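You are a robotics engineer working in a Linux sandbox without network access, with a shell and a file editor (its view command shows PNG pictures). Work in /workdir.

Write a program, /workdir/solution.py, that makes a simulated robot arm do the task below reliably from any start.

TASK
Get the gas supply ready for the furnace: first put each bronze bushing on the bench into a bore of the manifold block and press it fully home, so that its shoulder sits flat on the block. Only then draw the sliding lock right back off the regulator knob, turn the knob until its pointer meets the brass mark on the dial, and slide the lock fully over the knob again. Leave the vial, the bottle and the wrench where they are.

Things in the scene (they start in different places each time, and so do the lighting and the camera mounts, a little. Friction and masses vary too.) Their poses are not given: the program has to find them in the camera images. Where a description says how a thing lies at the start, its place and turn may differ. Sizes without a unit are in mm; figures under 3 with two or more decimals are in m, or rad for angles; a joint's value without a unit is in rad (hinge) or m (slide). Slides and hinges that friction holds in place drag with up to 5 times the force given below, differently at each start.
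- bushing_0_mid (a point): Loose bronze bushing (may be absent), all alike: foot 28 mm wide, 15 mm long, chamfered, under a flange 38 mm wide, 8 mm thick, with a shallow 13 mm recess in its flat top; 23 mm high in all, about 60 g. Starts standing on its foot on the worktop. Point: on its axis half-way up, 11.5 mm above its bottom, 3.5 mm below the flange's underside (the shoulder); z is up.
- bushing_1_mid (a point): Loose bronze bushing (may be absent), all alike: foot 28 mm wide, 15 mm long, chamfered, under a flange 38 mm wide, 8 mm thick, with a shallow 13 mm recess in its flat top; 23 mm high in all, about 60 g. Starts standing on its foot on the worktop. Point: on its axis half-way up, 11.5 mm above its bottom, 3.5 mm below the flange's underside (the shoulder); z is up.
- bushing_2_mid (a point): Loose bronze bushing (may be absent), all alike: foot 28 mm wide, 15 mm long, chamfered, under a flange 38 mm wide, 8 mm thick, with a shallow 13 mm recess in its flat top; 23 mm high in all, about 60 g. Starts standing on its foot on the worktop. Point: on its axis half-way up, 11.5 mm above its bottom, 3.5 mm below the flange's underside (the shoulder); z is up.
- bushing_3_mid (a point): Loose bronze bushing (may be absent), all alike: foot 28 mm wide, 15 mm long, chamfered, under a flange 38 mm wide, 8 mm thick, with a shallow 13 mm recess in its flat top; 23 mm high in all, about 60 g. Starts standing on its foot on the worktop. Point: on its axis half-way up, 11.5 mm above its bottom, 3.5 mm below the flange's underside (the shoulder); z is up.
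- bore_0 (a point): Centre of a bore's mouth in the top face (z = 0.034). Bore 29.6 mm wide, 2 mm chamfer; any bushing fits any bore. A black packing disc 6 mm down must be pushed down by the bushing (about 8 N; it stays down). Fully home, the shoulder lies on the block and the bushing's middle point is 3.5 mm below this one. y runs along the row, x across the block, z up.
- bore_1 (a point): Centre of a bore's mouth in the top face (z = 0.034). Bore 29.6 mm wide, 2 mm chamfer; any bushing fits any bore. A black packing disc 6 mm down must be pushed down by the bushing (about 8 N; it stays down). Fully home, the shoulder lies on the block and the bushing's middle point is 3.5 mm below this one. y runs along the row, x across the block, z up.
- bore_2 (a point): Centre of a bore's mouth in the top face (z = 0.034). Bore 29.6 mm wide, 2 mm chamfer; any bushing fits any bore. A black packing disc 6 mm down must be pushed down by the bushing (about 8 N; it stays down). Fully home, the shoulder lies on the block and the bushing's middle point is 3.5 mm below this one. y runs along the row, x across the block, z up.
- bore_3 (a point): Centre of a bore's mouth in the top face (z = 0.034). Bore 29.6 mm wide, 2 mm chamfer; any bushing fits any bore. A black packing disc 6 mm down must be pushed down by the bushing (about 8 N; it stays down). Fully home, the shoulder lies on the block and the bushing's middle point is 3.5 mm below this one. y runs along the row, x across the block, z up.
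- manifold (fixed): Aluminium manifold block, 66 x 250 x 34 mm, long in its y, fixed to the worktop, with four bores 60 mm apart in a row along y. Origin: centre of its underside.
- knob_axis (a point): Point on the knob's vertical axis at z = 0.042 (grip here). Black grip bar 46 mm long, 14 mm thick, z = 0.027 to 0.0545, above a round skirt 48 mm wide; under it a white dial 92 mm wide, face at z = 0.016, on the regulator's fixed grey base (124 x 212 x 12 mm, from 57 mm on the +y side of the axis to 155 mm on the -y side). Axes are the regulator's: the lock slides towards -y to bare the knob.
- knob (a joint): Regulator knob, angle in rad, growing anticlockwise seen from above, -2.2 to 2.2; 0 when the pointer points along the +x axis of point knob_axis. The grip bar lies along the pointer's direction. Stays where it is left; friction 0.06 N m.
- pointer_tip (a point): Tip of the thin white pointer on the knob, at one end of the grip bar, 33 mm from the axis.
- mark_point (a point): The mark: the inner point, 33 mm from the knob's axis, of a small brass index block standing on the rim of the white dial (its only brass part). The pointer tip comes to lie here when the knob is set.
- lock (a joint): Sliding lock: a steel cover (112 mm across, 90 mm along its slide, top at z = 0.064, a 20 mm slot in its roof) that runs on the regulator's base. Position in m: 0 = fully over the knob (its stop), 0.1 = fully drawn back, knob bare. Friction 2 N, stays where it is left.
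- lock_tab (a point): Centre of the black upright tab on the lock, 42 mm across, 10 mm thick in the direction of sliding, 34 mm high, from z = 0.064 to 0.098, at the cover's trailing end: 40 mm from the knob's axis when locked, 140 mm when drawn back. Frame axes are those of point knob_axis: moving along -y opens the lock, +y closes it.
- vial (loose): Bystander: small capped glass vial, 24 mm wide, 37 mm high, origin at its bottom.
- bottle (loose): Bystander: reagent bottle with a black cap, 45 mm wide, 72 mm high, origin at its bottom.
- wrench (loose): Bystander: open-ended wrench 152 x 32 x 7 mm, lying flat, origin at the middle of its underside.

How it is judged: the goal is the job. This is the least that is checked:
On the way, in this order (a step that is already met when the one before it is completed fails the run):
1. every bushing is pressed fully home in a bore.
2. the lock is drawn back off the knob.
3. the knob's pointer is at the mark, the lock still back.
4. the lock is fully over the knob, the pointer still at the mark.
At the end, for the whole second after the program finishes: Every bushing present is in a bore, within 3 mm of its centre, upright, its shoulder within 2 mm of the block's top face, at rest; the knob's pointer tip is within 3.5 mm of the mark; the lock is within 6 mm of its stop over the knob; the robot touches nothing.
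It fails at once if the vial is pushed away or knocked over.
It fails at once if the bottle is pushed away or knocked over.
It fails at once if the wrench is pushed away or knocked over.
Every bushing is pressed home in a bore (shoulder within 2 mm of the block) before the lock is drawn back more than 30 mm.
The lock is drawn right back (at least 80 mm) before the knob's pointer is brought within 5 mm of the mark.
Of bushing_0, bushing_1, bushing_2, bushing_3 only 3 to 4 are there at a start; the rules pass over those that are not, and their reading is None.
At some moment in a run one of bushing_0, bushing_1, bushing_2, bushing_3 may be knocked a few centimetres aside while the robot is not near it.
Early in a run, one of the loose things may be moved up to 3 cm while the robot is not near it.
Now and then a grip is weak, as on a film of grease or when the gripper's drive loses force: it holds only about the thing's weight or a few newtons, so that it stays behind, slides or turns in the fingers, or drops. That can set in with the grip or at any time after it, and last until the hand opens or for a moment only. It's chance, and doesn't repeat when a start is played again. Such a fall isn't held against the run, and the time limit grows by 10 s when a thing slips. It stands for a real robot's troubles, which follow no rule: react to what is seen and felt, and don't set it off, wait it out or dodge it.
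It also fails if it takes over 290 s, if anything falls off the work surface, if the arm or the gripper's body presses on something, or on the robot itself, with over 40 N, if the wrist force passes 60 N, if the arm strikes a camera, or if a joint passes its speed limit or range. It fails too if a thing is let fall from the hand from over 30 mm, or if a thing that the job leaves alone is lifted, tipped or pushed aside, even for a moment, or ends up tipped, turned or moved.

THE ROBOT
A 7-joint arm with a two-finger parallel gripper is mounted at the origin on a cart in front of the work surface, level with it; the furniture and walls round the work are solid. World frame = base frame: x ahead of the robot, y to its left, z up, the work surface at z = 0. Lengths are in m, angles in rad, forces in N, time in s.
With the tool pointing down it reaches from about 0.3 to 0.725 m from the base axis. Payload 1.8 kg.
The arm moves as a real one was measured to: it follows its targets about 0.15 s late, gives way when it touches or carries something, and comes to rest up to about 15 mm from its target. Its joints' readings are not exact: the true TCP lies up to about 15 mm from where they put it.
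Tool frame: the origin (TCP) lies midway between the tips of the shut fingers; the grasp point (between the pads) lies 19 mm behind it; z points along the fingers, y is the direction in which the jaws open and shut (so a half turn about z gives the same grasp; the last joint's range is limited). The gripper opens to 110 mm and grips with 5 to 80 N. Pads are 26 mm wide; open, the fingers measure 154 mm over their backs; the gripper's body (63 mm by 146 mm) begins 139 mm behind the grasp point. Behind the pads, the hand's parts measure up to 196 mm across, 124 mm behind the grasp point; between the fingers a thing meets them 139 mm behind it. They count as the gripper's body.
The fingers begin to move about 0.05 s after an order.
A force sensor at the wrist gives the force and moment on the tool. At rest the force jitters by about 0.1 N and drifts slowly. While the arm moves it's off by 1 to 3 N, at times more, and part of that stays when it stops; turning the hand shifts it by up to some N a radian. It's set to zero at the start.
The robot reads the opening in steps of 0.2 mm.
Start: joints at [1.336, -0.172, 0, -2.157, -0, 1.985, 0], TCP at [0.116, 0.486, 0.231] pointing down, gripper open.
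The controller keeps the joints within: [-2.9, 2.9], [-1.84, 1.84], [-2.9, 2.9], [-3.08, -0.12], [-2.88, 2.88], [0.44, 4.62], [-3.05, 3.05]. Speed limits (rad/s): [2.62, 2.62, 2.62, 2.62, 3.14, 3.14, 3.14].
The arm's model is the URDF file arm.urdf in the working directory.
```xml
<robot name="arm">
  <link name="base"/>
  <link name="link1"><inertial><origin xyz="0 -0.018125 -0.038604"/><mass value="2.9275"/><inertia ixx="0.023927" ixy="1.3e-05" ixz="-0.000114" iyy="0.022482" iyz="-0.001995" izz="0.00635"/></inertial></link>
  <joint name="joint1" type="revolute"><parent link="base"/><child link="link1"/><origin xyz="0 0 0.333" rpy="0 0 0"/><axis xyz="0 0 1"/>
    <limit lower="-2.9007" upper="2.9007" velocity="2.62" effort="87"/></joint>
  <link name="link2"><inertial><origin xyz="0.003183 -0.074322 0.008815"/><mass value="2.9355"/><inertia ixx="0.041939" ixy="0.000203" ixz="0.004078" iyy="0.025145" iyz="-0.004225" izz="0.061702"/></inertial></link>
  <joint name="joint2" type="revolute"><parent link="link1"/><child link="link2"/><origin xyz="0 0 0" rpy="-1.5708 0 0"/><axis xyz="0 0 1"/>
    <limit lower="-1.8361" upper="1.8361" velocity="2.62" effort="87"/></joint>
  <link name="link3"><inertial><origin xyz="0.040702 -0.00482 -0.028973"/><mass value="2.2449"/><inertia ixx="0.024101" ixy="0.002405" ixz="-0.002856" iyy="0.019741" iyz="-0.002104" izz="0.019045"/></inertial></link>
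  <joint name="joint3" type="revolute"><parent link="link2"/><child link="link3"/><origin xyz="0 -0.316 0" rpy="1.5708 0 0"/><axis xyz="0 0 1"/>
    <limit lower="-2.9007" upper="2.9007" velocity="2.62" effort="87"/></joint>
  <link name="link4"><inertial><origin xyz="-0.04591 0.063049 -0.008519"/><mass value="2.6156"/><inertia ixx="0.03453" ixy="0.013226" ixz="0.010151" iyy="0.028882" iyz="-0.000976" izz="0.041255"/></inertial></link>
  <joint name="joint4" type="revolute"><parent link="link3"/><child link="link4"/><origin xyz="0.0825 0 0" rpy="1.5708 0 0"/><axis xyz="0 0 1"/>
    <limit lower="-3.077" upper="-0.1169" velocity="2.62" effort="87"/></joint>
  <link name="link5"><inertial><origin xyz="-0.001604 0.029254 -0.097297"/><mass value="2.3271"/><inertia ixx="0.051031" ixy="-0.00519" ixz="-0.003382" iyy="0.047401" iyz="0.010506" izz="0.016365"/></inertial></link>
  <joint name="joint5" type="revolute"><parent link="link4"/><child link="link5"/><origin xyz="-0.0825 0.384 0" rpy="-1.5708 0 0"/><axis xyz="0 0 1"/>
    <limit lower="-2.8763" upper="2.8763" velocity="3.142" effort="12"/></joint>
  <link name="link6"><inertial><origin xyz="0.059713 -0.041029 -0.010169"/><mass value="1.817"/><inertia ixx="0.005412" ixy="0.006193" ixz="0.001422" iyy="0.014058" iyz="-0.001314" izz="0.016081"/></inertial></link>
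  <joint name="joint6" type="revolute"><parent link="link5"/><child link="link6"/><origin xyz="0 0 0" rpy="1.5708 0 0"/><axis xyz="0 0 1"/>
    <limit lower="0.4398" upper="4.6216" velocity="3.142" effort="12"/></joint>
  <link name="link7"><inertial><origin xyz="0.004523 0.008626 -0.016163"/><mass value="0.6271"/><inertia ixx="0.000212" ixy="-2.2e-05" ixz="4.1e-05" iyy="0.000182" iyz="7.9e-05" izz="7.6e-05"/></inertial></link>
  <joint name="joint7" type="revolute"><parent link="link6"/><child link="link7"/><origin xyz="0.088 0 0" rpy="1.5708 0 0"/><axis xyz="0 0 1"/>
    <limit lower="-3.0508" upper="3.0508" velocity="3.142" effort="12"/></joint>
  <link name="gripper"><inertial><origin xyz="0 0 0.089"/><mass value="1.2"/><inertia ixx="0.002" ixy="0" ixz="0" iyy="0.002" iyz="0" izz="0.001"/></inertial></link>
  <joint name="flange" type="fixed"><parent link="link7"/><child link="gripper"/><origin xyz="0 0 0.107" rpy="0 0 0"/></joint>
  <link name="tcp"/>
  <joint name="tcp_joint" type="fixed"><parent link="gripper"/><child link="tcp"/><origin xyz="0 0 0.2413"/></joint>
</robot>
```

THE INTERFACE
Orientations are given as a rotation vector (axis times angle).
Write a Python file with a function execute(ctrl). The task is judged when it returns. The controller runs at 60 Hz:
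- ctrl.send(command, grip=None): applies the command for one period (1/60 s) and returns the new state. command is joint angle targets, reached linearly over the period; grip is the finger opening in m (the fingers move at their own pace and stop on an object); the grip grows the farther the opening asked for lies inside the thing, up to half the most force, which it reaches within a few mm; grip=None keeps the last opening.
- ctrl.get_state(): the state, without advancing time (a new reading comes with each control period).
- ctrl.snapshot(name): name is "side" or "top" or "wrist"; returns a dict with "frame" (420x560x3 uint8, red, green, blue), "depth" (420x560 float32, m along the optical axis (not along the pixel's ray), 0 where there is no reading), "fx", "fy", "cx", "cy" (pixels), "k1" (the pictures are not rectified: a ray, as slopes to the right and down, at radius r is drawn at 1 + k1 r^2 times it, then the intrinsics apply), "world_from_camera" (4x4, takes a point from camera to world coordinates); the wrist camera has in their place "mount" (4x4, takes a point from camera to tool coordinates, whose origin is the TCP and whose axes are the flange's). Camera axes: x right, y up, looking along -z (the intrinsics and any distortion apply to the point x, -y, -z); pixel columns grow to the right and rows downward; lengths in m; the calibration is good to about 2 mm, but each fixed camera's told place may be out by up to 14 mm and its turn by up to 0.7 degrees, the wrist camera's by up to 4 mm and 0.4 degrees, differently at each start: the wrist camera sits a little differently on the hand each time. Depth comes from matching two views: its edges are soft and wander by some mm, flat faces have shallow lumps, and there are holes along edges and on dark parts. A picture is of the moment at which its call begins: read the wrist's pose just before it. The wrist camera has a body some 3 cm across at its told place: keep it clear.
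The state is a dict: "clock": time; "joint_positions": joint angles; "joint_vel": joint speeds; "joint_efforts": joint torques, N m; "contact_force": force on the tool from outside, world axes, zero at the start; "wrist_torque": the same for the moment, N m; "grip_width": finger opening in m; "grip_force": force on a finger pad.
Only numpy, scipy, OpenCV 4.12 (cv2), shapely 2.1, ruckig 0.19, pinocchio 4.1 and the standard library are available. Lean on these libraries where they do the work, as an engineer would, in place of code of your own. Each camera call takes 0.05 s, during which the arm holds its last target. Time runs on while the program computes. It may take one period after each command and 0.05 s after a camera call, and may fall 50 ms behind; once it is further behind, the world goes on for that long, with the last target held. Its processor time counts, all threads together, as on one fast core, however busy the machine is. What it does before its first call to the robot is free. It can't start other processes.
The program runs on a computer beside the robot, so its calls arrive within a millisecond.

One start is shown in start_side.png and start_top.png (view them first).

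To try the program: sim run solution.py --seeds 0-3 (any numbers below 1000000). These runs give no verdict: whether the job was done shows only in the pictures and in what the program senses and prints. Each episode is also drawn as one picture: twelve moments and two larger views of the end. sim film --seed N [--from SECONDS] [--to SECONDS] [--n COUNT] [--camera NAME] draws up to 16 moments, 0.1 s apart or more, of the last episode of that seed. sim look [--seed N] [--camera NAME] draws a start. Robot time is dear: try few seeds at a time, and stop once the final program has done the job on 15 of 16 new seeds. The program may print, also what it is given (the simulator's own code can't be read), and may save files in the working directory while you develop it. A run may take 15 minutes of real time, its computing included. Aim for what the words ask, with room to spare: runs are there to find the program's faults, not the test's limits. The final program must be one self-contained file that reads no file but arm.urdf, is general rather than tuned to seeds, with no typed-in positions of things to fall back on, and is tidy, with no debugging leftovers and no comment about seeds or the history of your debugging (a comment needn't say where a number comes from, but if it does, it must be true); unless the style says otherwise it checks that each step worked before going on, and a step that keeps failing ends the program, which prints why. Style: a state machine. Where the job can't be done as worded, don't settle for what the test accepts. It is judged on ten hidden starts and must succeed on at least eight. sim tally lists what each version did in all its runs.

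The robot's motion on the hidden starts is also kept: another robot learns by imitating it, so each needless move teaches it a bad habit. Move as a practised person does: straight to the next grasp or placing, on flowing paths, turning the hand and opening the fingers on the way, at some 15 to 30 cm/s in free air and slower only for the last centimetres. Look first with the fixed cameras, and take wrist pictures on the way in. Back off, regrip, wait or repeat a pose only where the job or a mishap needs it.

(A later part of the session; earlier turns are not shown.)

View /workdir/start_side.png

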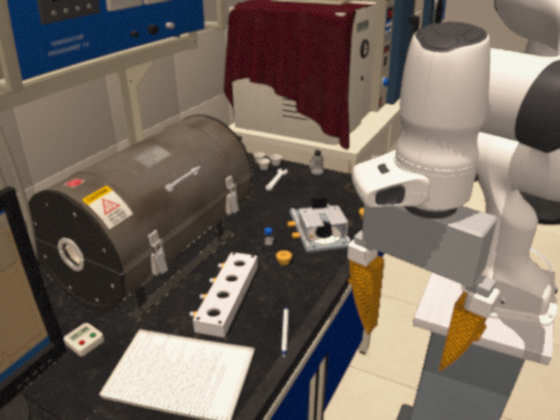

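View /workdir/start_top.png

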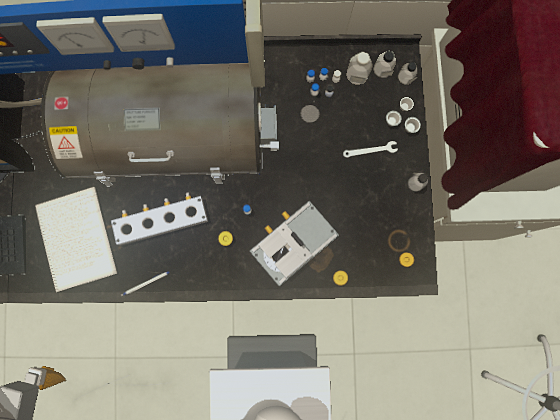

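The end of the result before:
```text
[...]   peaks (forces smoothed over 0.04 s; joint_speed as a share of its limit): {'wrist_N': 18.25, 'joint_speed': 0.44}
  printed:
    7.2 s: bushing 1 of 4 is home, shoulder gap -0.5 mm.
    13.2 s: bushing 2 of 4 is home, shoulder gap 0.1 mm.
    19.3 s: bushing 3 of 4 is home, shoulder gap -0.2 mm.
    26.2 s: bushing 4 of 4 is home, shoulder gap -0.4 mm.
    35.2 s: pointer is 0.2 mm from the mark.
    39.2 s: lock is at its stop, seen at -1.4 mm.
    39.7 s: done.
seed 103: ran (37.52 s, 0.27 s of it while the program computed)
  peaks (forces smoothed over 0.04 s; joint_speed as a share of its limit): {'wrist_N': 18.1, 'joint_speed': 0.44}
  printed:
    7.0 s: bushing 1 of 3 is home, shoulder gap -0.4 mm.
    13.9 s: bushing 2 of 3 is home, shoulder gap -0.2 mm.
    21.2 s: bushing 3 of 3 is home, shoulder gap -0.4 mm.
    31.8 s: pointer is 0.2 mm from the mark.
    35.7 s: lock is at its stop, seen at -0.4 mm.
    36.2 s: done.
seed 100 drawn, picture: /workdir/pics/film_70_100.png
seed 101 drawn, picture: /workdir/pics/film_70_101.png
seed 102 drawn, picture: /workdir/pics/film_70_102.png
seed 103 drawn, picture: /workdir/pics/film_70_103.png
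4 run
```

```bash
cd /workdir && sim film --seed 100 --from 26 --to 28.5 --n 12
```

View /workdir/pics/film_70_100.png

```text
picture: /workdir/pics/part_0_100.png
```

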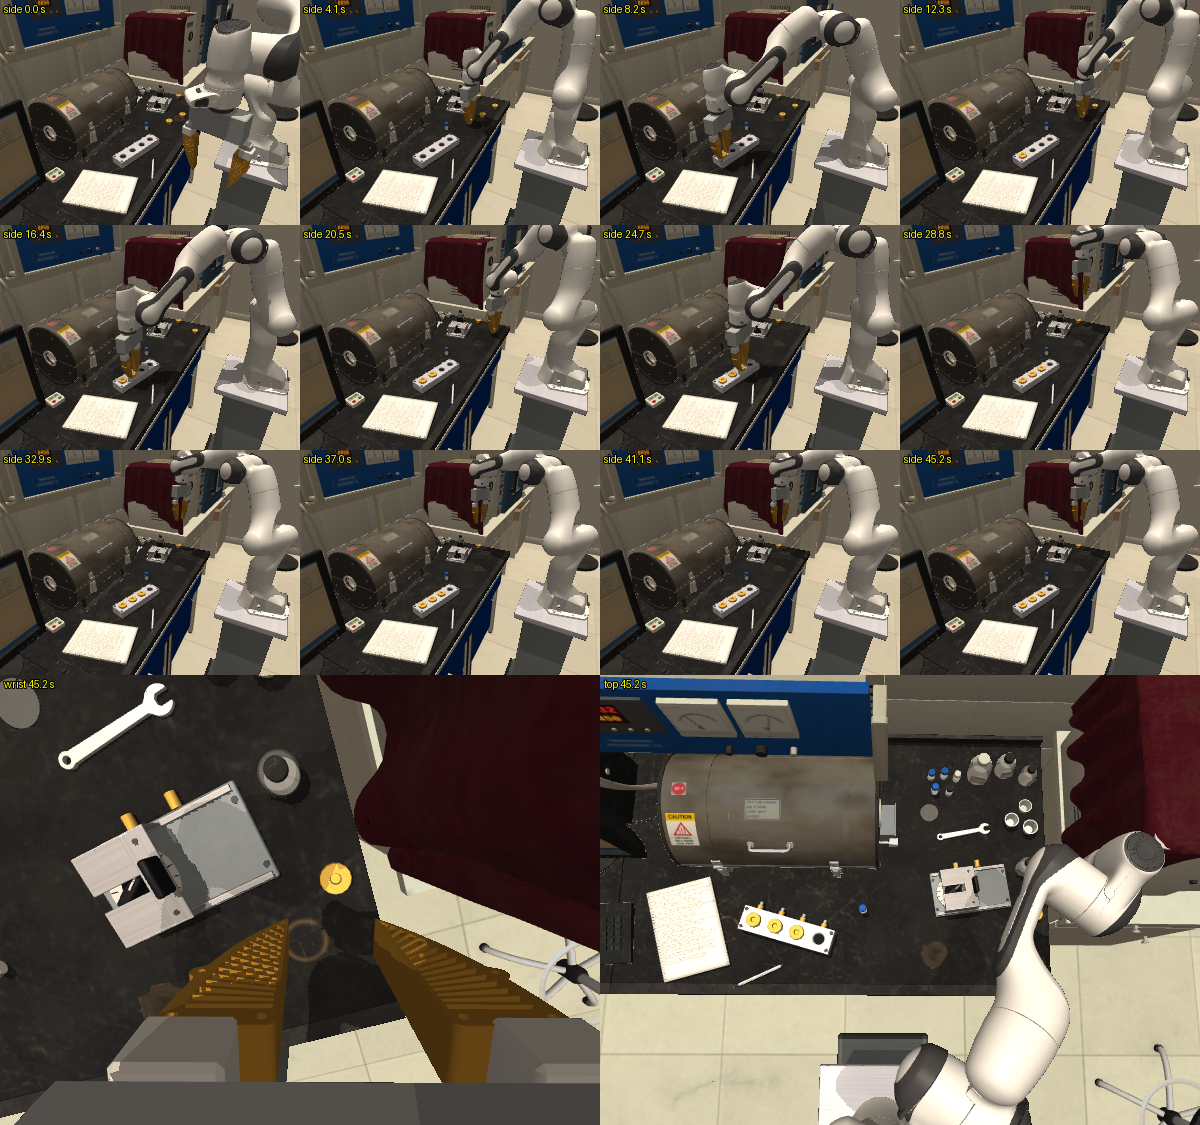

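View /workdir/pics/part_0_100.png

```bash
cd /workdir && cat > dev/stop.py <<'E'

def TICK(j,ev):
    if j.arm.now>31.5:
        if not hasattr(j,'x'):
            j.x=1;raise GiveUp('debug stop')
E
cat dev/dbg.py dev/stop.py > dev/dbg_stop.py; sim run dev/dbg_stop.py --seeds 100; cat dev/pl.py
```

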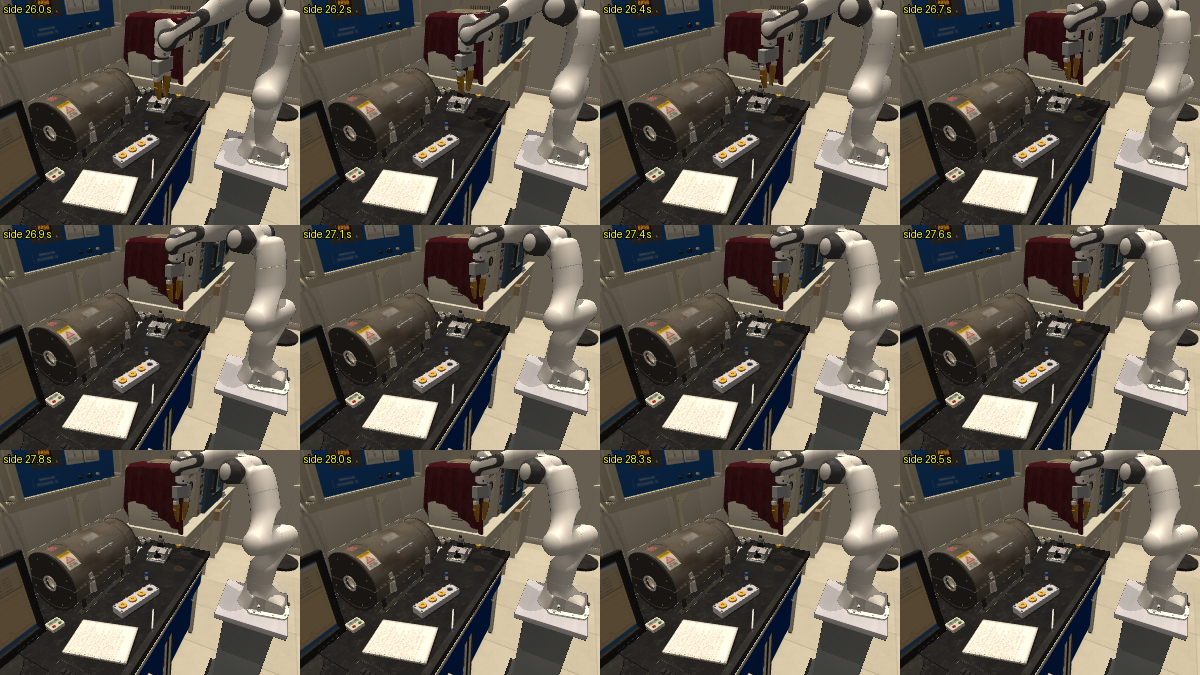

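```text
seed 100: ran (33.47 s, 0.46 s of it while the program computed)
  peaks (forces smoothed over 0.04 s; joint_speed as a share of its limit): {'wrist_N': 13.55, 'joint_speed': 0.86}
  printed:
      6.0 big correction carry [-0.0026  0.0084  0.0009  0.    ]
    7.3 s: bushing caught on the bore's rim.
    8.6 s: bushing caught on the bore's rim.
      13.2 stray [0.4393 0.3038 0.0187] [0.8372 0.4209 0.3492] stand_up
    22.8 s: moved a fallen bushing.
      27.8 stray [0.442  0.3048 0.0181] [0.8646 0.3899 0.317 ] stand_up
      29.5 big correction stand_up [ 0.0038 -0.0008  0.0174 -0.0028]
    30.2 s: missed the fallen bushing.
    32.2 s: gave up in state inspect: debug stop.
      log 31839 trim 0.0 [(0.3583, 'LAG 0.23'), (13.15, 'LAG 0.14'), (27.675, 'LAG 0.14')]
      last [1.2 0.4] vmax [0.09 0.06 0.04 0.12 0.86 0.02 0.81] 21.58 stand_up
seed 100 drawn, picture: /workdir/pics/film_71_100.png
1 run
exec(open('dev/lib.py').read());import sys;sys.path.insert(0,'dev');from plot import plot
L,pics,ev,m=load(sys.argv[1]);lo,hi=(map(float,sys.argv[2:4]) if len(sys.argv)>2 else (0,999))
t,e,p,f,pu,w,gf,fl=map(np.array,zip(*[l for l in L if lo<=l[0]<=hi]));v=np.gradient(p,t,axis=0)
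plot([('e',np.clip(e[:,:3]*1e3,-6,6)),('z',np.minimum(p[:,2]-fl,.14)),('speed',np.c_[np.linalg.norm(v[:,:3],axis=1),v[:,2]]),('ang',p[:,3:]),('F',np.c_[f,-pu]),('w',np.c_[w*1e3,gf])],t,'a.png',h=230,w=1900)
print([('%.1f'%a,b) for a,b in ev if lo<=a<=hi])
ims=[cv2.putText(cv2.resize(r[0]['frame'][...,::-1],None,fx=.68,fy=.68,interpolation=3),'%.1f %s'%(tt,n),(5,20),0,.6,(0,255,0),2) for tt,n,c,r in pics if lo<=tt<=hi]
sheet(ims[:30],5,'b.png')
```

```bash
cd /workdir && python3 dev/pl.py 31839 3 14
```

View /workdir/a.png

View /workdir/b.png

```text
[('4.1', 'carry'), ('6.5', 'insert'), ('7.3', 'carry'), ('7.7', 'insert'), ('8.6', 'set_aside'), ('10.9', 'search'), ('12.1', 'inspect'), ('13.2', 'LAG 0.14'), ('13.2', 'stand_up')]
```

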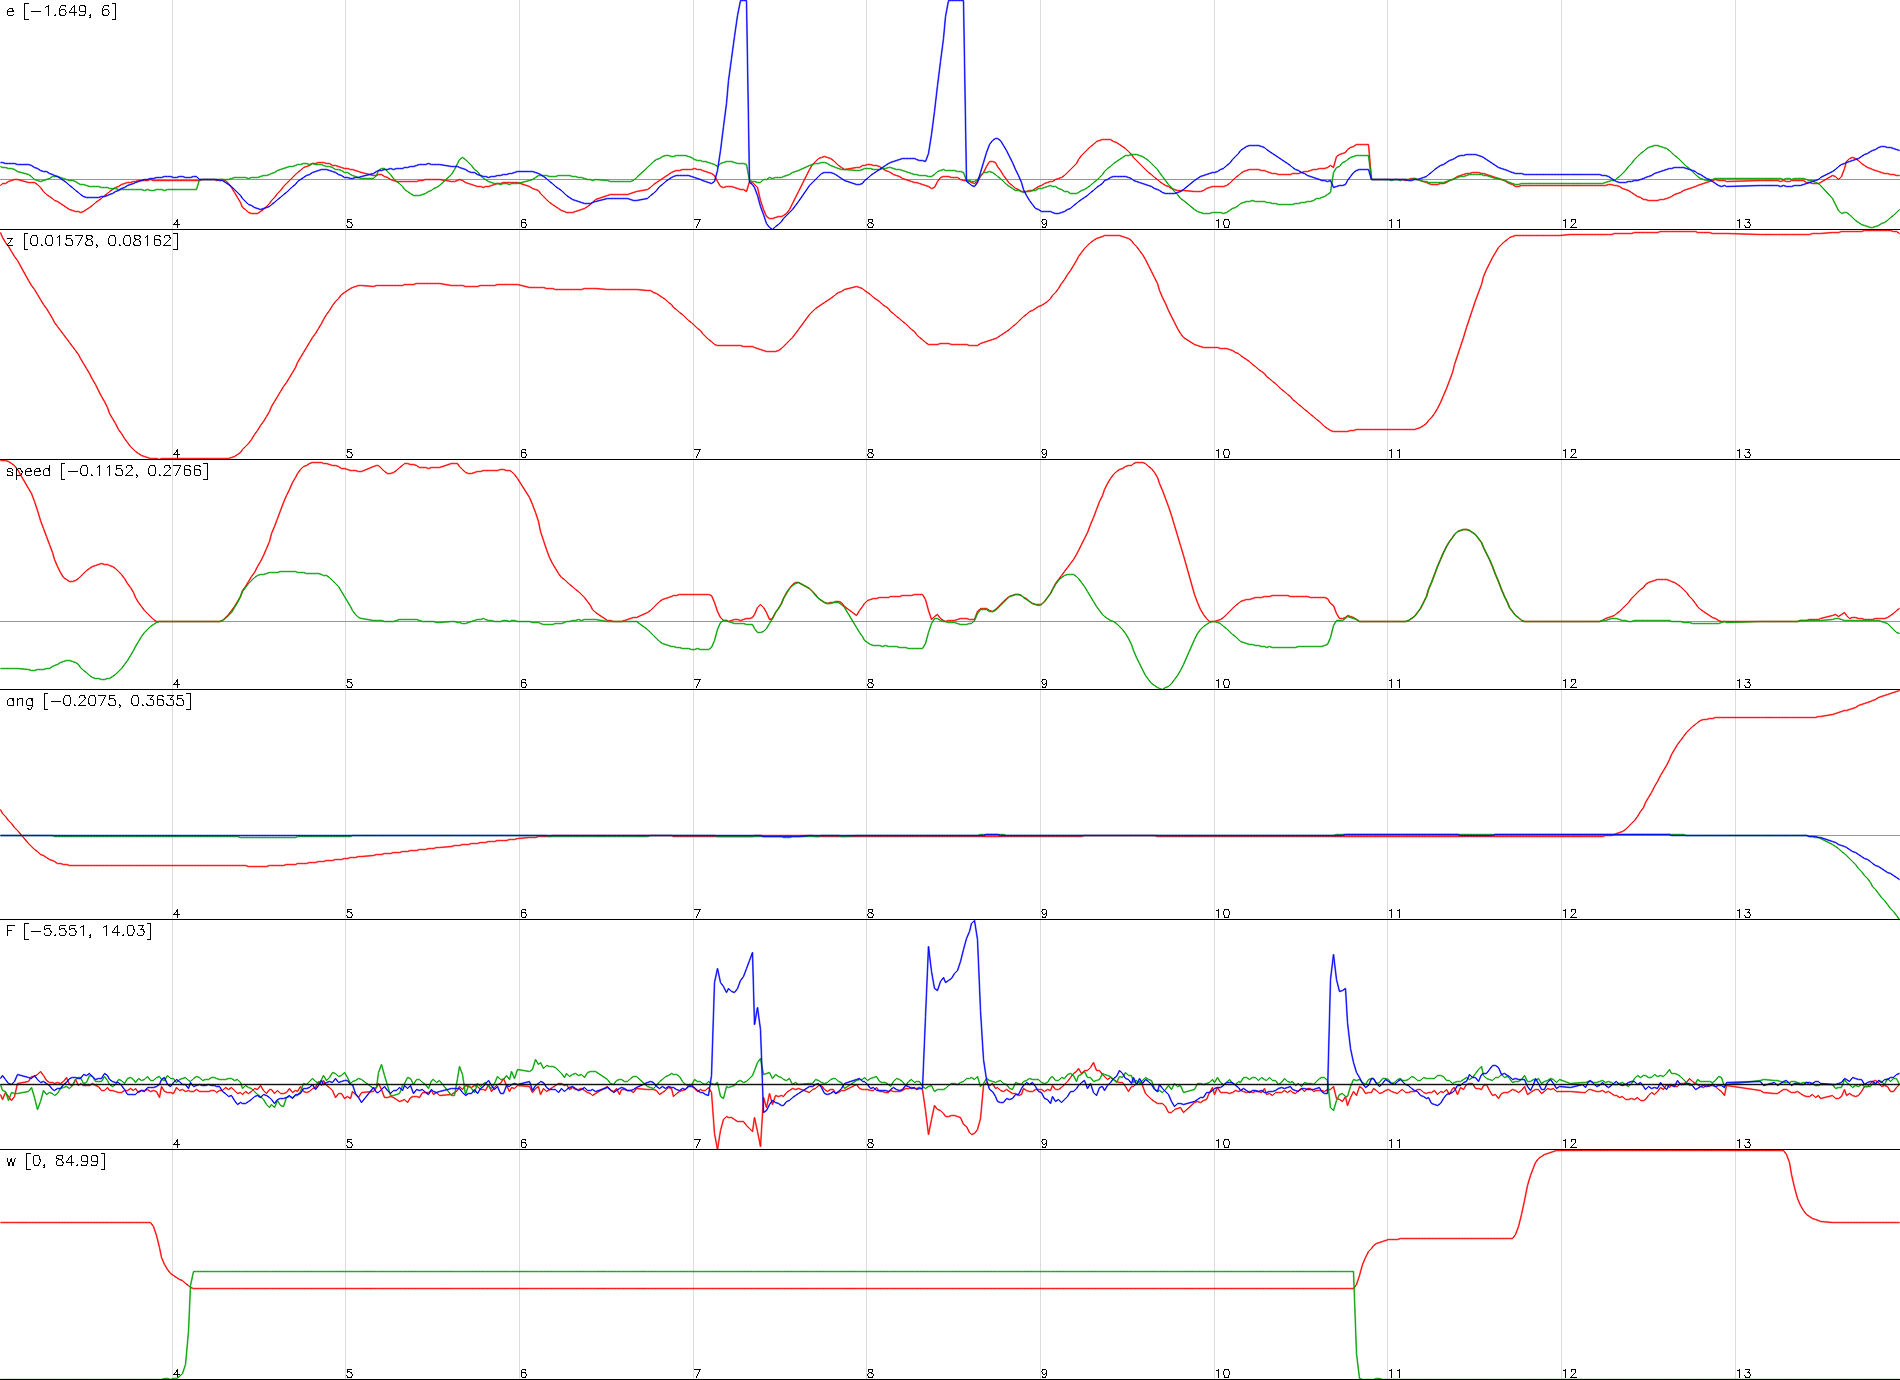

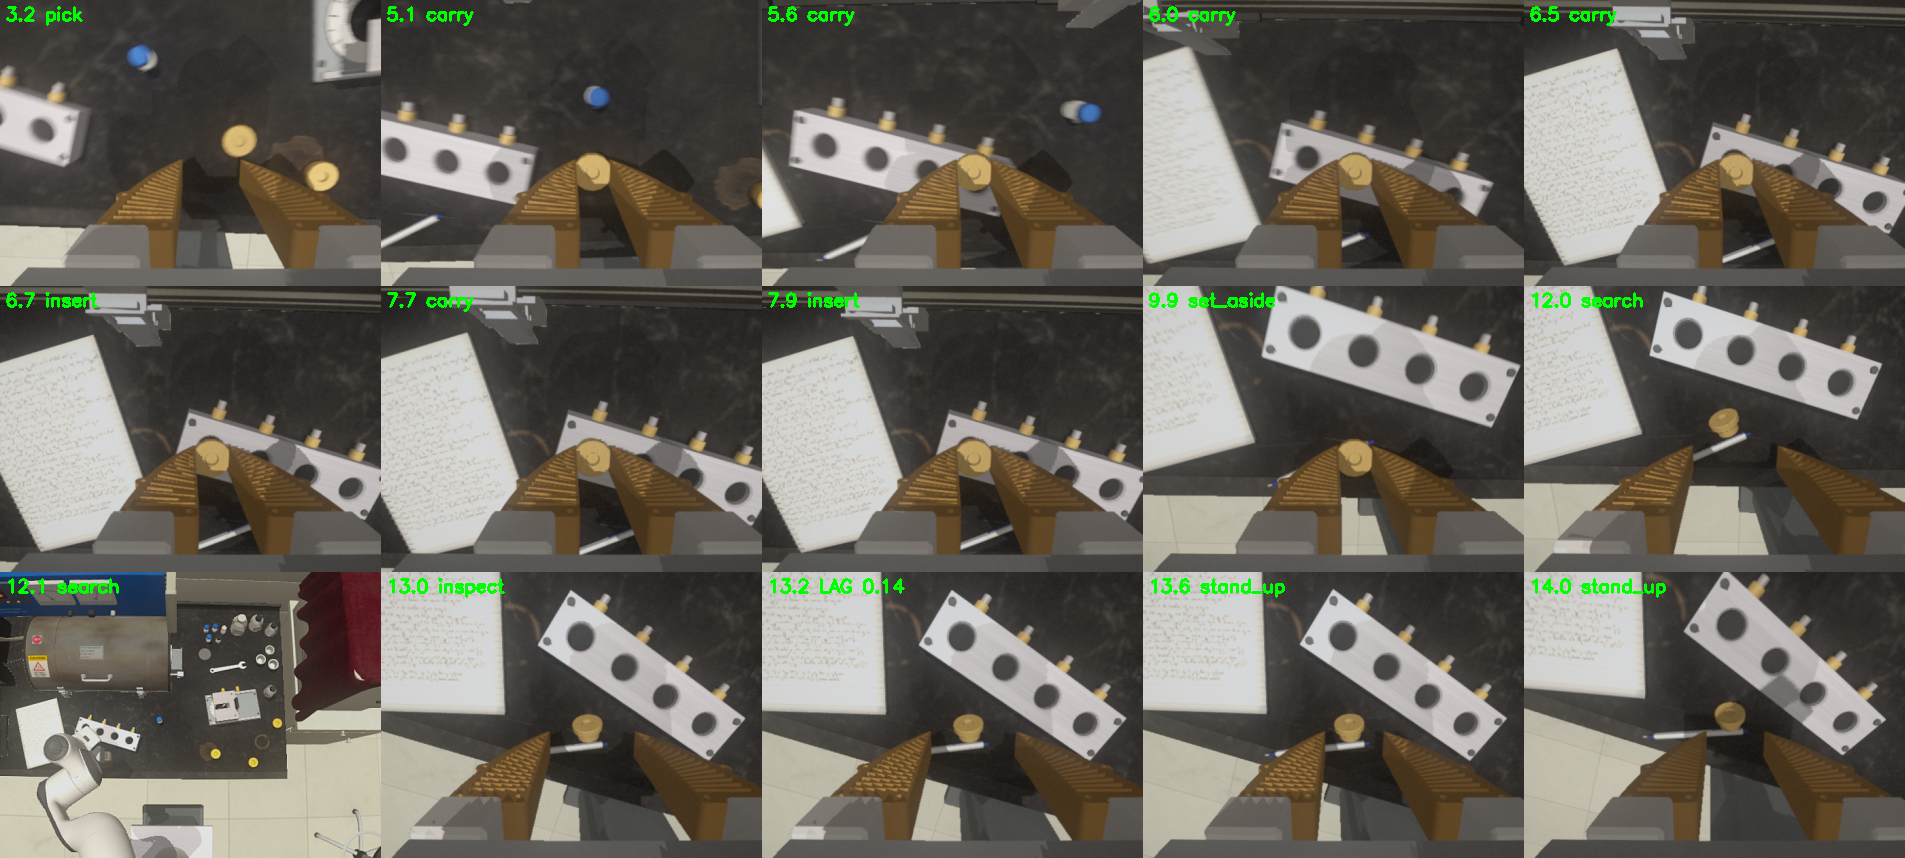

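```bash
cd /workdir && cat > dev/t_al.py <<'E'
exec(open('dev/lib.py').read());import sys
L,pics,ev,m=load(sys.argv[1]);lo,hi=map(float,sys.argv[2:4])
print('mount shift',(m-pics[0][3][0]['mount'])[:3,3]*1e3)
tv=mkview(pics[1],m);blk=find_plate(tv,BLOCK_SIZE,BLOCK_TOP,BORE_OFFSETS);bb=blk[0]+np.outer(BORE_OFFSETS,heading(blk[1]+np.pi/2));print(blk,bb)
ims=[]
for p in pics:
    if p[2]!='wrist' or not lo<=p[0]<=hi:continue
    v=mkview(p,m)
    if v is None:continue
    f=[find_dark_disc(v,xy,.029,BORE_RADIUS,BORE_OUTLINE,BORE_OUTLINE) for xy in bb]
    print('%.1f'%p[0],p[1],'sp %.2f'%p[3][3],'fl %.1f'%(v.floor*1e3),'tilt',np.round(hand_angles(v.tool[:3,:3])[1]*1e3),'tcp',np.round(v.tool[:3,3]*1e3,1),[None if x is None else (*np.round((x[0]-b)*1e3,1).tolist(),round(float(x[1]),2)) for x,b in zip(f,bb)],[(np.round((b.xy-v.tool[:2,3])*1e3,1),round(float(b.top-v.tool[2,3])*1e3,1)) for b in v.bushings if np.linalg.norm(b.xy-v.tool[:2,3])<.02])
    k=4;im=cv2.resize(v.rgb[...,::-1],None,fx=k,fy=k,interpolation=2)
    for x in f:
        if x:draw(im,v,disc(x[0],[BORE_RADIUS],40),BORE_OUTLINE,k=k)
    for b in v.bushings:draw(im,v,disc(b.xy,[FLANGE_RADIUS],40),b.top-.004,(0,0,255),k=k)
    ims.append(im[170*k:320*k,230*k:470*k])
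sheet(ims[-6:],2)
E
python3 dev/t_al.py 31839 0 8.5
```

View /workdir/a.png

```text
mount shift [ 1.1378 -0.0171 -0.3537]
(array([0.5015, 0.242 ]), np.float64(-0.2807963267948954)) [[0.4766 0.1555]
 [0.4932 0.2132]
 [0.5098 0.2708]
 [0.5264 0.3285]]
0.1 survey sp 0.00 fl 7.0 tilt [-21. -23.] tcp [116.3 486.3 222.5] [None, None, None, None] []
1.4 pick sp 0.27 fl 7.0 tilt [-22. -15.] tcp [215.8 363.8 209.2] [None, None, None, None] []
1.8 pick sp 0.27 fl 6.8 tilt [-23.  -8.] tcp [289.6 273.8 173.6] [(8.6, 9.3, 0.09), (10.1, 7.5, 0.09), (11.4, 7.1, 0.07), None] []
2.3 pick sp 0.27 fl 6.8 tilt [-25.  -1.] tcp [365.2 183.2 142.6] [(11.2, 9.2, 0.3), (12.9, 7.9, 0.26), None, None] []
2.7 pick sp 0.27 fl 6.9 tilt [-23.   6.] tcp [417.1  78.  108.3] [None, None, None, None] []
3.2 pick sp 0.26 fl 7.2 tilt [-21.  11.] tcp [459.8 -30.8  72.5] [None, None, None, None] []
5.1 carry sp 0.26 fl 7.6 tilt [-24.   7.] tcp [499.   62.7  65.3] [(12.4, 16.0, 0.15), None, None, None] [(array([0.1, 0.3]), 6.8)]
5.6 carry sp 0.26 fl 8.1 tilt [-24.   3.] tcp [516.8 179.6  65.6] [None, None, None, None] [(array([-0.1, -0. ]), 6.6)]
6.0 carry sp 0.25 fl 9.0 tilt [-25.  -0.] tcp [534.1 295.4  65.1] [None, None, None, (11.0, 17.7, 0.41)] [(array([-0.2,  0.3]), 6.6)]
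6.5 carry sp 0.02 fl 9.4 tilt [-26.  -2.] tcp [537.3 345.1  64.5] [(7.5, 14.9, 0.07), None, None, None] [(array([-0.2,  0.5]), 6.6)]
6.7 insert sp 0.01 fl 9.3 tilt [-26.  -2.] tcp [537.5 345.1  64.7] [(7.5, 14.8, 0.07), None, None, None] [(array([-0.2,  0.5]), 6.6)]
7.7 carry sp 0.07 fl 9.3 tilt [-27.  -3.] tcp [537.6 343.4  52.9] [(7.4, 14.1, 0.04), None, None, None] [(array([-0.2,  0.4]), 6.7)]
7.9 insert sp 0.03 fl 9.3 tilt [-25.  -2.] tcp [538.6 342.7  64.6] [(7.4, 14.3, 0.05), None, None, None] [(array([-0.1,  0.5]), 6.7)]
```

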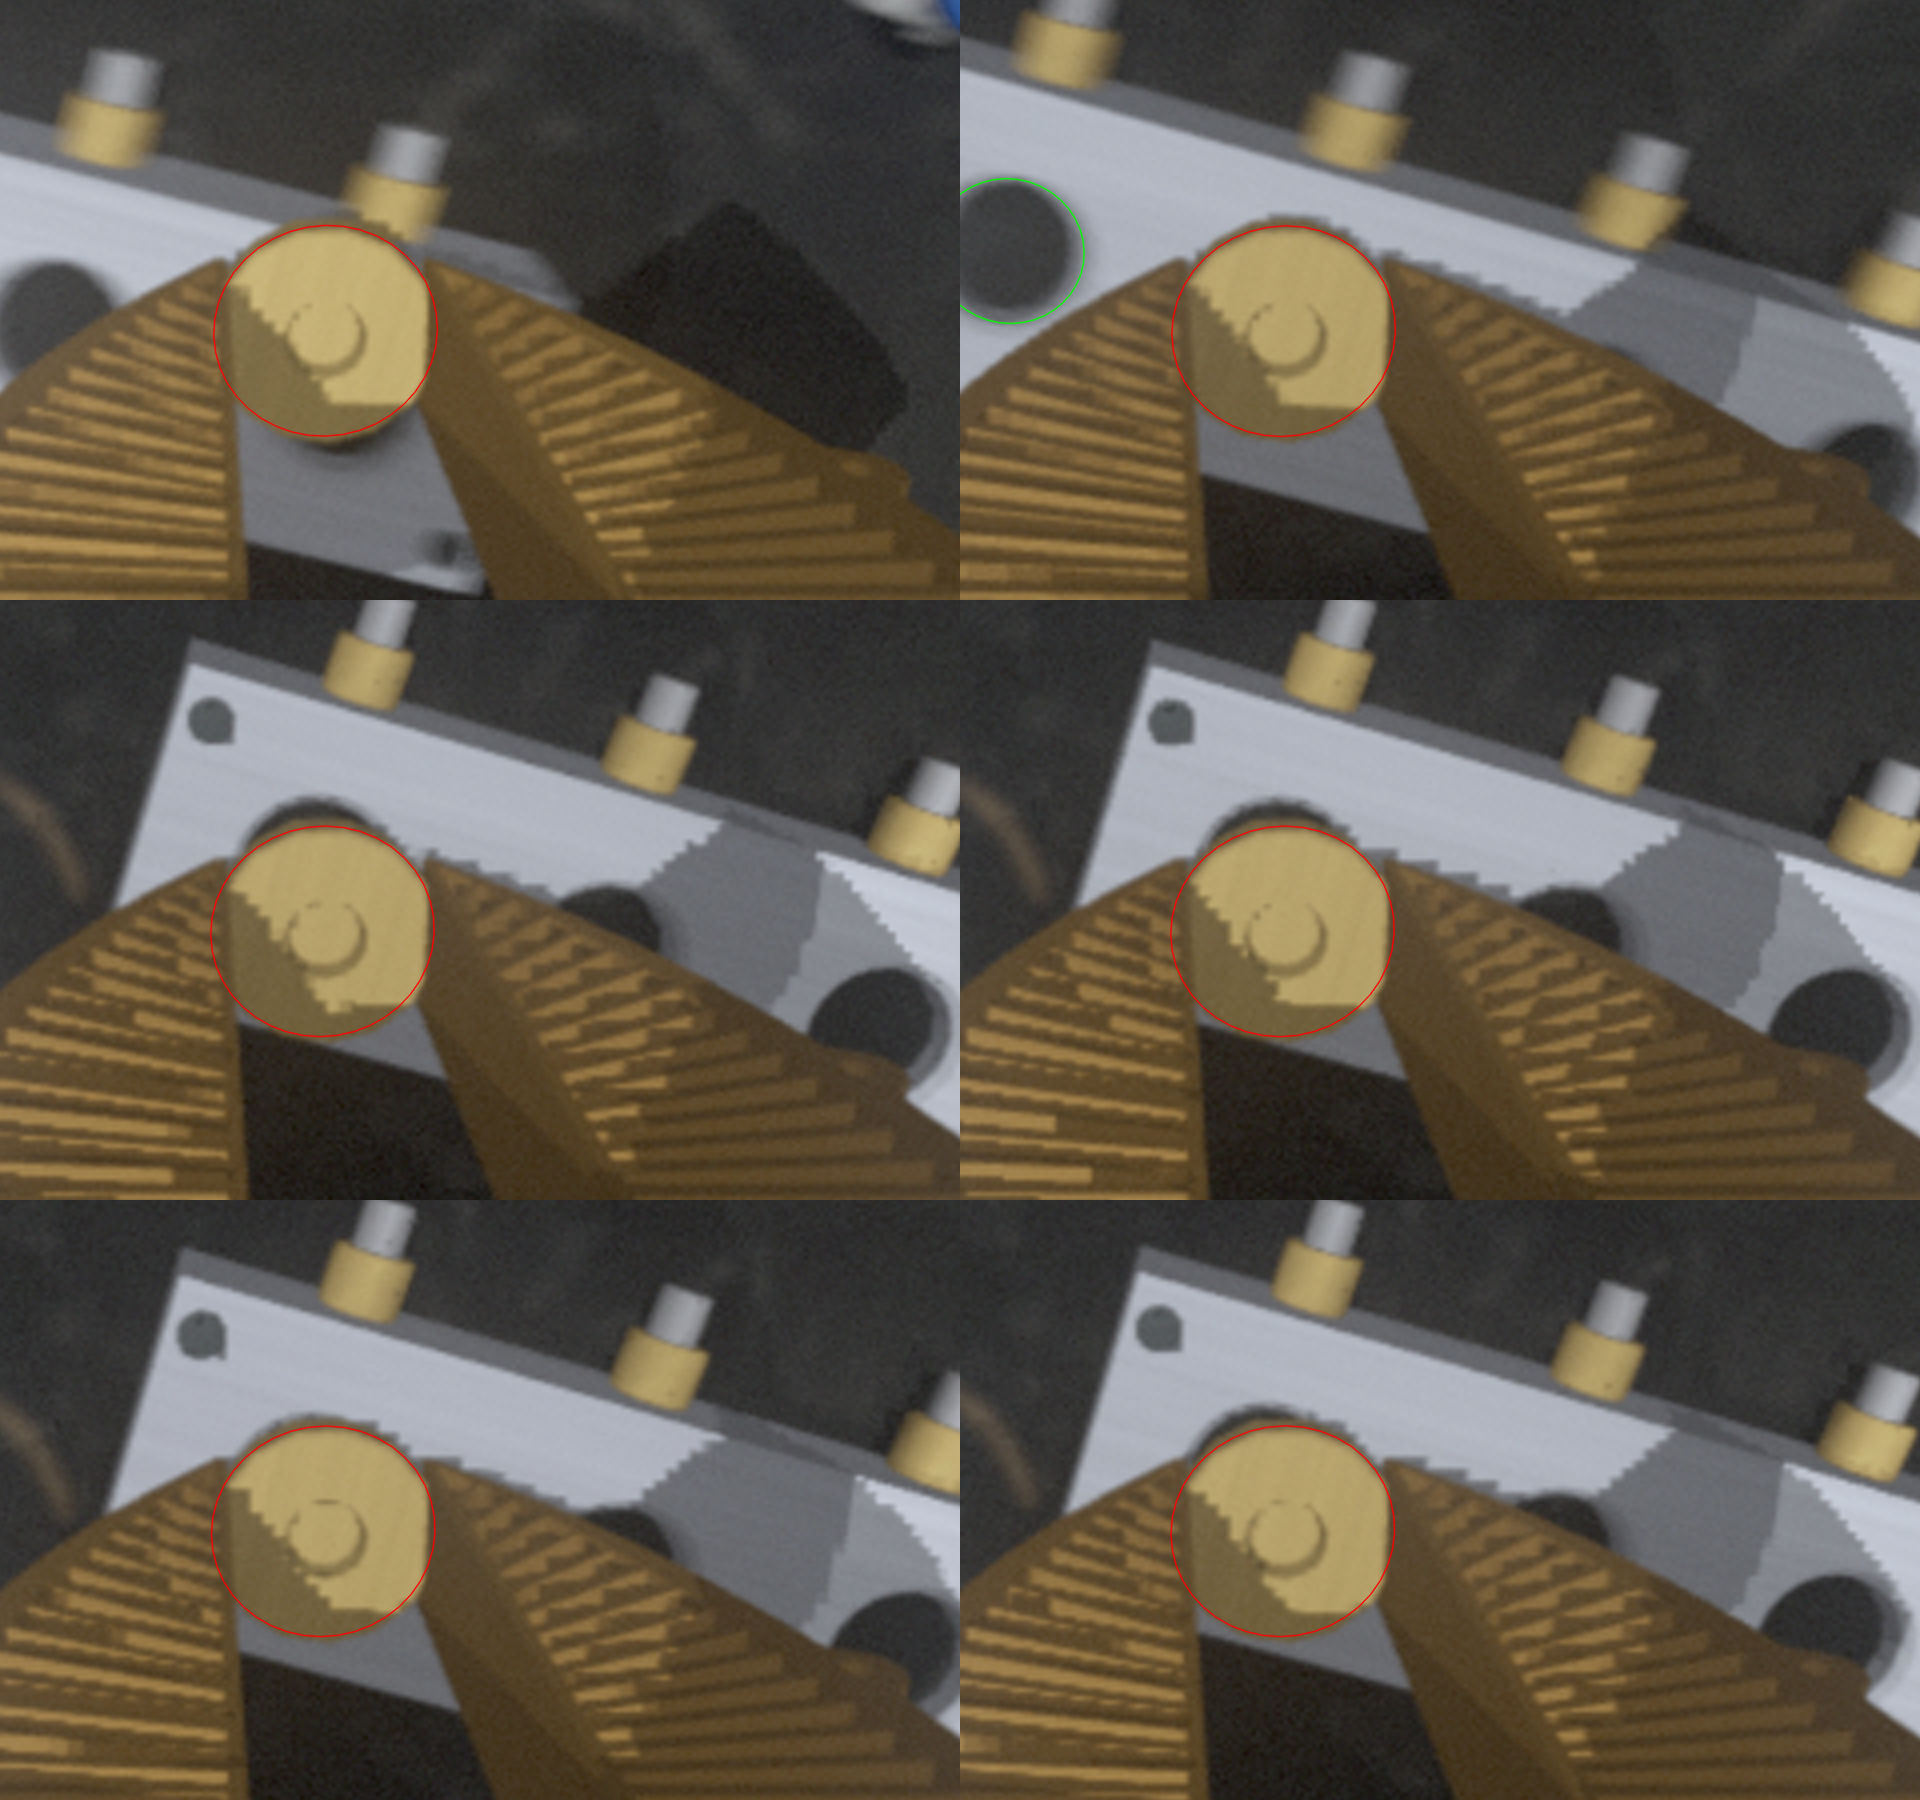

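```bash
cd /workdir && python3 dev/t_al.py 31839 9 13.1; python3 - <<'E'
exec(open('dev/lib.py').read())
L,pics,ev,m=load('31839')
for l in L:
    if 7.05<l[0]<7.55 or 8.27<l[0]<8.7: print('%.2f'%l[0],np.round((l[2][:3]-[0,0,l[7]])*1e3,1),np.round(l[1][:3]*1e3,1),np.round(l[3],1))
E
```

```text
mount shift [ 1.1378 -0.0171 -0.3537]
(array([0.5015, 0.242 ]), np.float64(-0.2807963267948954)) [[0.4766 0.1555]
 [0.4932 0.2132]
 [0.5098 0.2708]
 [0.5264 0.3285]]
9.9 set_aside sp 0.11 fl 7.8 tilt [-24.  -5.] tcp [416.  294.7  52.1] [(8.1, 15.0, 0.2), (8.8, 15.2, 0.4), (9.2, 15.1, 0.78), (9.8, 15.0, 0.71)] [(array([-0.1,  0.5]), 6.7)]
12.0 search sp 0.00 fl 7.7 tilt [-20.  -2.] tcp [413.2 293.9  80.2] [(8.6, 14.6, 0.24), (9.3, 14.9, 0.46), (9.7, 15.0, 0.81), (10.3, 15.0, 0.73)] []
13.0 inspect sp 0.00 fl 8.0 tilt [-24.  -4.] tcp [438.3 301.8  80.3] [(8.3, 14.2, 0.17), (8.9, 14.7, 0.32), (9.7, 14.8, 0.64), (10.0, 14.7, 0.91)] []
7.06 [538.7 343.2  51.8] [ 0.3  0.6 -0. ] [-0.6  0.1 -0.7]
7.08 [538.6 343.2  51.1] [ 0.3  0.6 -0.1] [-0.6  0.  -0.9]
7.09 [538.6 343.2  50.3] [ 0.2  0.6 -0.1] [-0.3  0.2 -0.9]
7.11 [538.6 343.2  49.5] [ 0.2  0.5 -0.1] [-0.7  0.   0.7]
7.12 [538.5 343.1  48.8] [ 0.1  0.5 -0.1] [-4.2  0.   8.7]
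7.14 [538.3 343.1  48.4] [-0.1  0.4  0.3] [-5.6  0.1  9.9]
7.16 [538.1 343.2  48.3] [-0.2  0.5  1. ] [-4.  -1.1  8.7]
7.17 [538.1 343.2  48.4] [-0.3  0.6  1.8] [-3.  -1.2  8.4]
7.19 [538.1 343.2  48.4] [-0.2  0.6  2.5] [-2.8 -0.2  7.8]
7.21 [538.1 343.2  48.4] [-0.2  0.6  3.3] [-2.8 -0.3  8.2]
7.22 [538.1 343.2  48.4] [-0.2  0.6  4.1] [-2.9 -0.2  7.9]
7.24 [538.1 343.2  48.4] [-0.3  0.6  4.8] [-3.  -0.1  7.9]
7.26 [538.  343.2  48.3] [-0.3  0.6  5.5] [-3.2  0.2  8.1]
7.28 [538.  343.2  48.3] [-0.3  0.5  6.2] [-3.2  0.3  8.8]
7.29 [538.  343.1  48.2] [-0.3  0.5  6.9] [-3.2  0.2  9.2]
7.31 [538.  343.1  48.2] [-0.4  0.5  7.6] [-3.5  0.3  9.9]
7.33 [537.9 343.1  48.1] [-0.  -0.  -0.1] [-3.8  0.5 10.6]
7.34 [537.9 343.1  48. ] [-0.1 -0.  -0.2] [-4.1  0.7 11.3]
7.36 [537.8 343.1  47.9] [-0.2 -0.1 -0.3] [-2.8  1.2  5.1]
7.38 [537.7 343.   47.6] [-0.3 -0.1 -0.5] [-4.1  1.9  6.5]
7.39 [537.3 343.   47.3] [-0.7 -0.1 -0.9] [-5.3  2.2  4.7]
7.41 [537.  343.1  47. ] [-1.   0.  -1.2] [-1.1  0.8 -2.4]
7.42 [536.8 343.1  46.7] [-1.2  0.  -1.5] [-2.   0.9 -2.2]
7.44 [536.7 343.2  46.6] [-1.3  0.1 -1.6] [-0.8  1.  -1.8]
7.46 [536.7 343.2  46.6] [-1.3  0.  -1.6] [-1.7  0.5 -1.4]
7.47 [536.7 343.2  46.8] [-1.3  0.1 -1.6] [-1.   0.8 -1.6]
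7.49 [536.7 343.2  47.1] [-1.2  0.1 -1.5] [-1.1  0.7 -1.7]
7.51 [536.8 343.2  47.6] [-1.2  0.1 -1.4] [-1.   0.6 -1.8]
7.53 [536.8 343.2  48.2] [-1.2  0.1 -1.3] [-1.   0.4 -1.9]
7.54 [536.8 343.2  48.9] [-1.1  0.1 -1.2] [-0.7  0.3 -1.5]
8.28 [538.3 341.9  52.3] [-0.1  0.2  0.7] [-0.4  0.1 -0.3]
8.29 [538.2 341.9  51.6] [-0.1  0.2  0.7] [-0.4  0.2 -0.5]
8.31 [538.2 341.8  50.8] [-0.1  0.1  0.6] [-0.3  0.2 -0.4]
8.32 [538.2 341.8  50. ] [-0.2  0.1  0.6] [-0.5 -0.2 -0.4]
8.34 [538.1 341.8  49.3] [-0.2  0.1  0.6] [-2.3 -0.4  5.8]
8.36 [538.1 341.8  48.8] [-0.2  0.1  0.9] [-4.3 -0.2 11.7]
8.38 [538.  341.8  48.6] [-0.3  0.1  1.5] [-3.  -0.1  9.6]
8.39 [538.1 341.9  48.7] [-0.3  0.2  2.3] [-1.8 -0.6  8.1]
8.41 [538.3 342.   48.8] [-0.1  0.3  3.2] [-2.2 -0.5  8. ]
8.43 [538.4 342.   48.9] [0.1 0.3 4. ] [-2.3 -0.5  8.8]
8.44 [538.4 342.   48.9] [0.1 0.3 4.7] [-2.5 -0.4  9.1]
8.46 [538.4 342.   48.9] [0.1 0.3 5.5] [-2.8 -0.4  8.7]
8.47 [538.4 342.   48.9] [0.1 0.3 6.2] [-2.8 -0.1  8.9]
8.49 [538.4 342.   48.8] [0.1 0.3 6.9] [-2.7  0.1  9. ]
8.51 [538.4 342.   48.8] [0.1 0.3 7.7] [-2.7  0.   9.5]
8.53 [538.4 342.   48.8] [0.1 0.3 8.4] [-2.7  0.   9.8]
8.54 [538.4 342.   48.7] [0.  0.3 9.1] [-2.9  0.2 10.5]
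8.56 [538.3 341.9  48.7] [-0.   0.2  9.8] [-3.4  0.3 11.5]
8.57 [538.3 341.9  48.6] [-0.  -0.  -0.1] [-3.6  0.5 12.4]
8.59 [538.2 341.9  48.5] [-0.1 -0.  -0.1] [-4.1  0.5 13. ]
8.61 [538.2 341.9  48.4] [-0.1 -0.  -0.2] [-4.3  0.6 13.7]
8.62 [538.2 341.9  48.4] [-0.1 -0.  -0.2] [-4.2  0.4 14. ]
8.64 [538.2 341.9  48.5] [-0.1 -0.  -0.1] [-3.9  0.7 12.4]
8.66 [538.4 342.1  48.9] [0.1 0.1 0.2] [-2.9 -0.2  6.3]
8.68 [538.5 342.2  49.2] [0.2 0.2 0.6] [-0.1  0.1  2.1]
8.69 [538.8 342.2  49.6] [0.4 0.2 0.9] [0.2 0.5 0.4]
```

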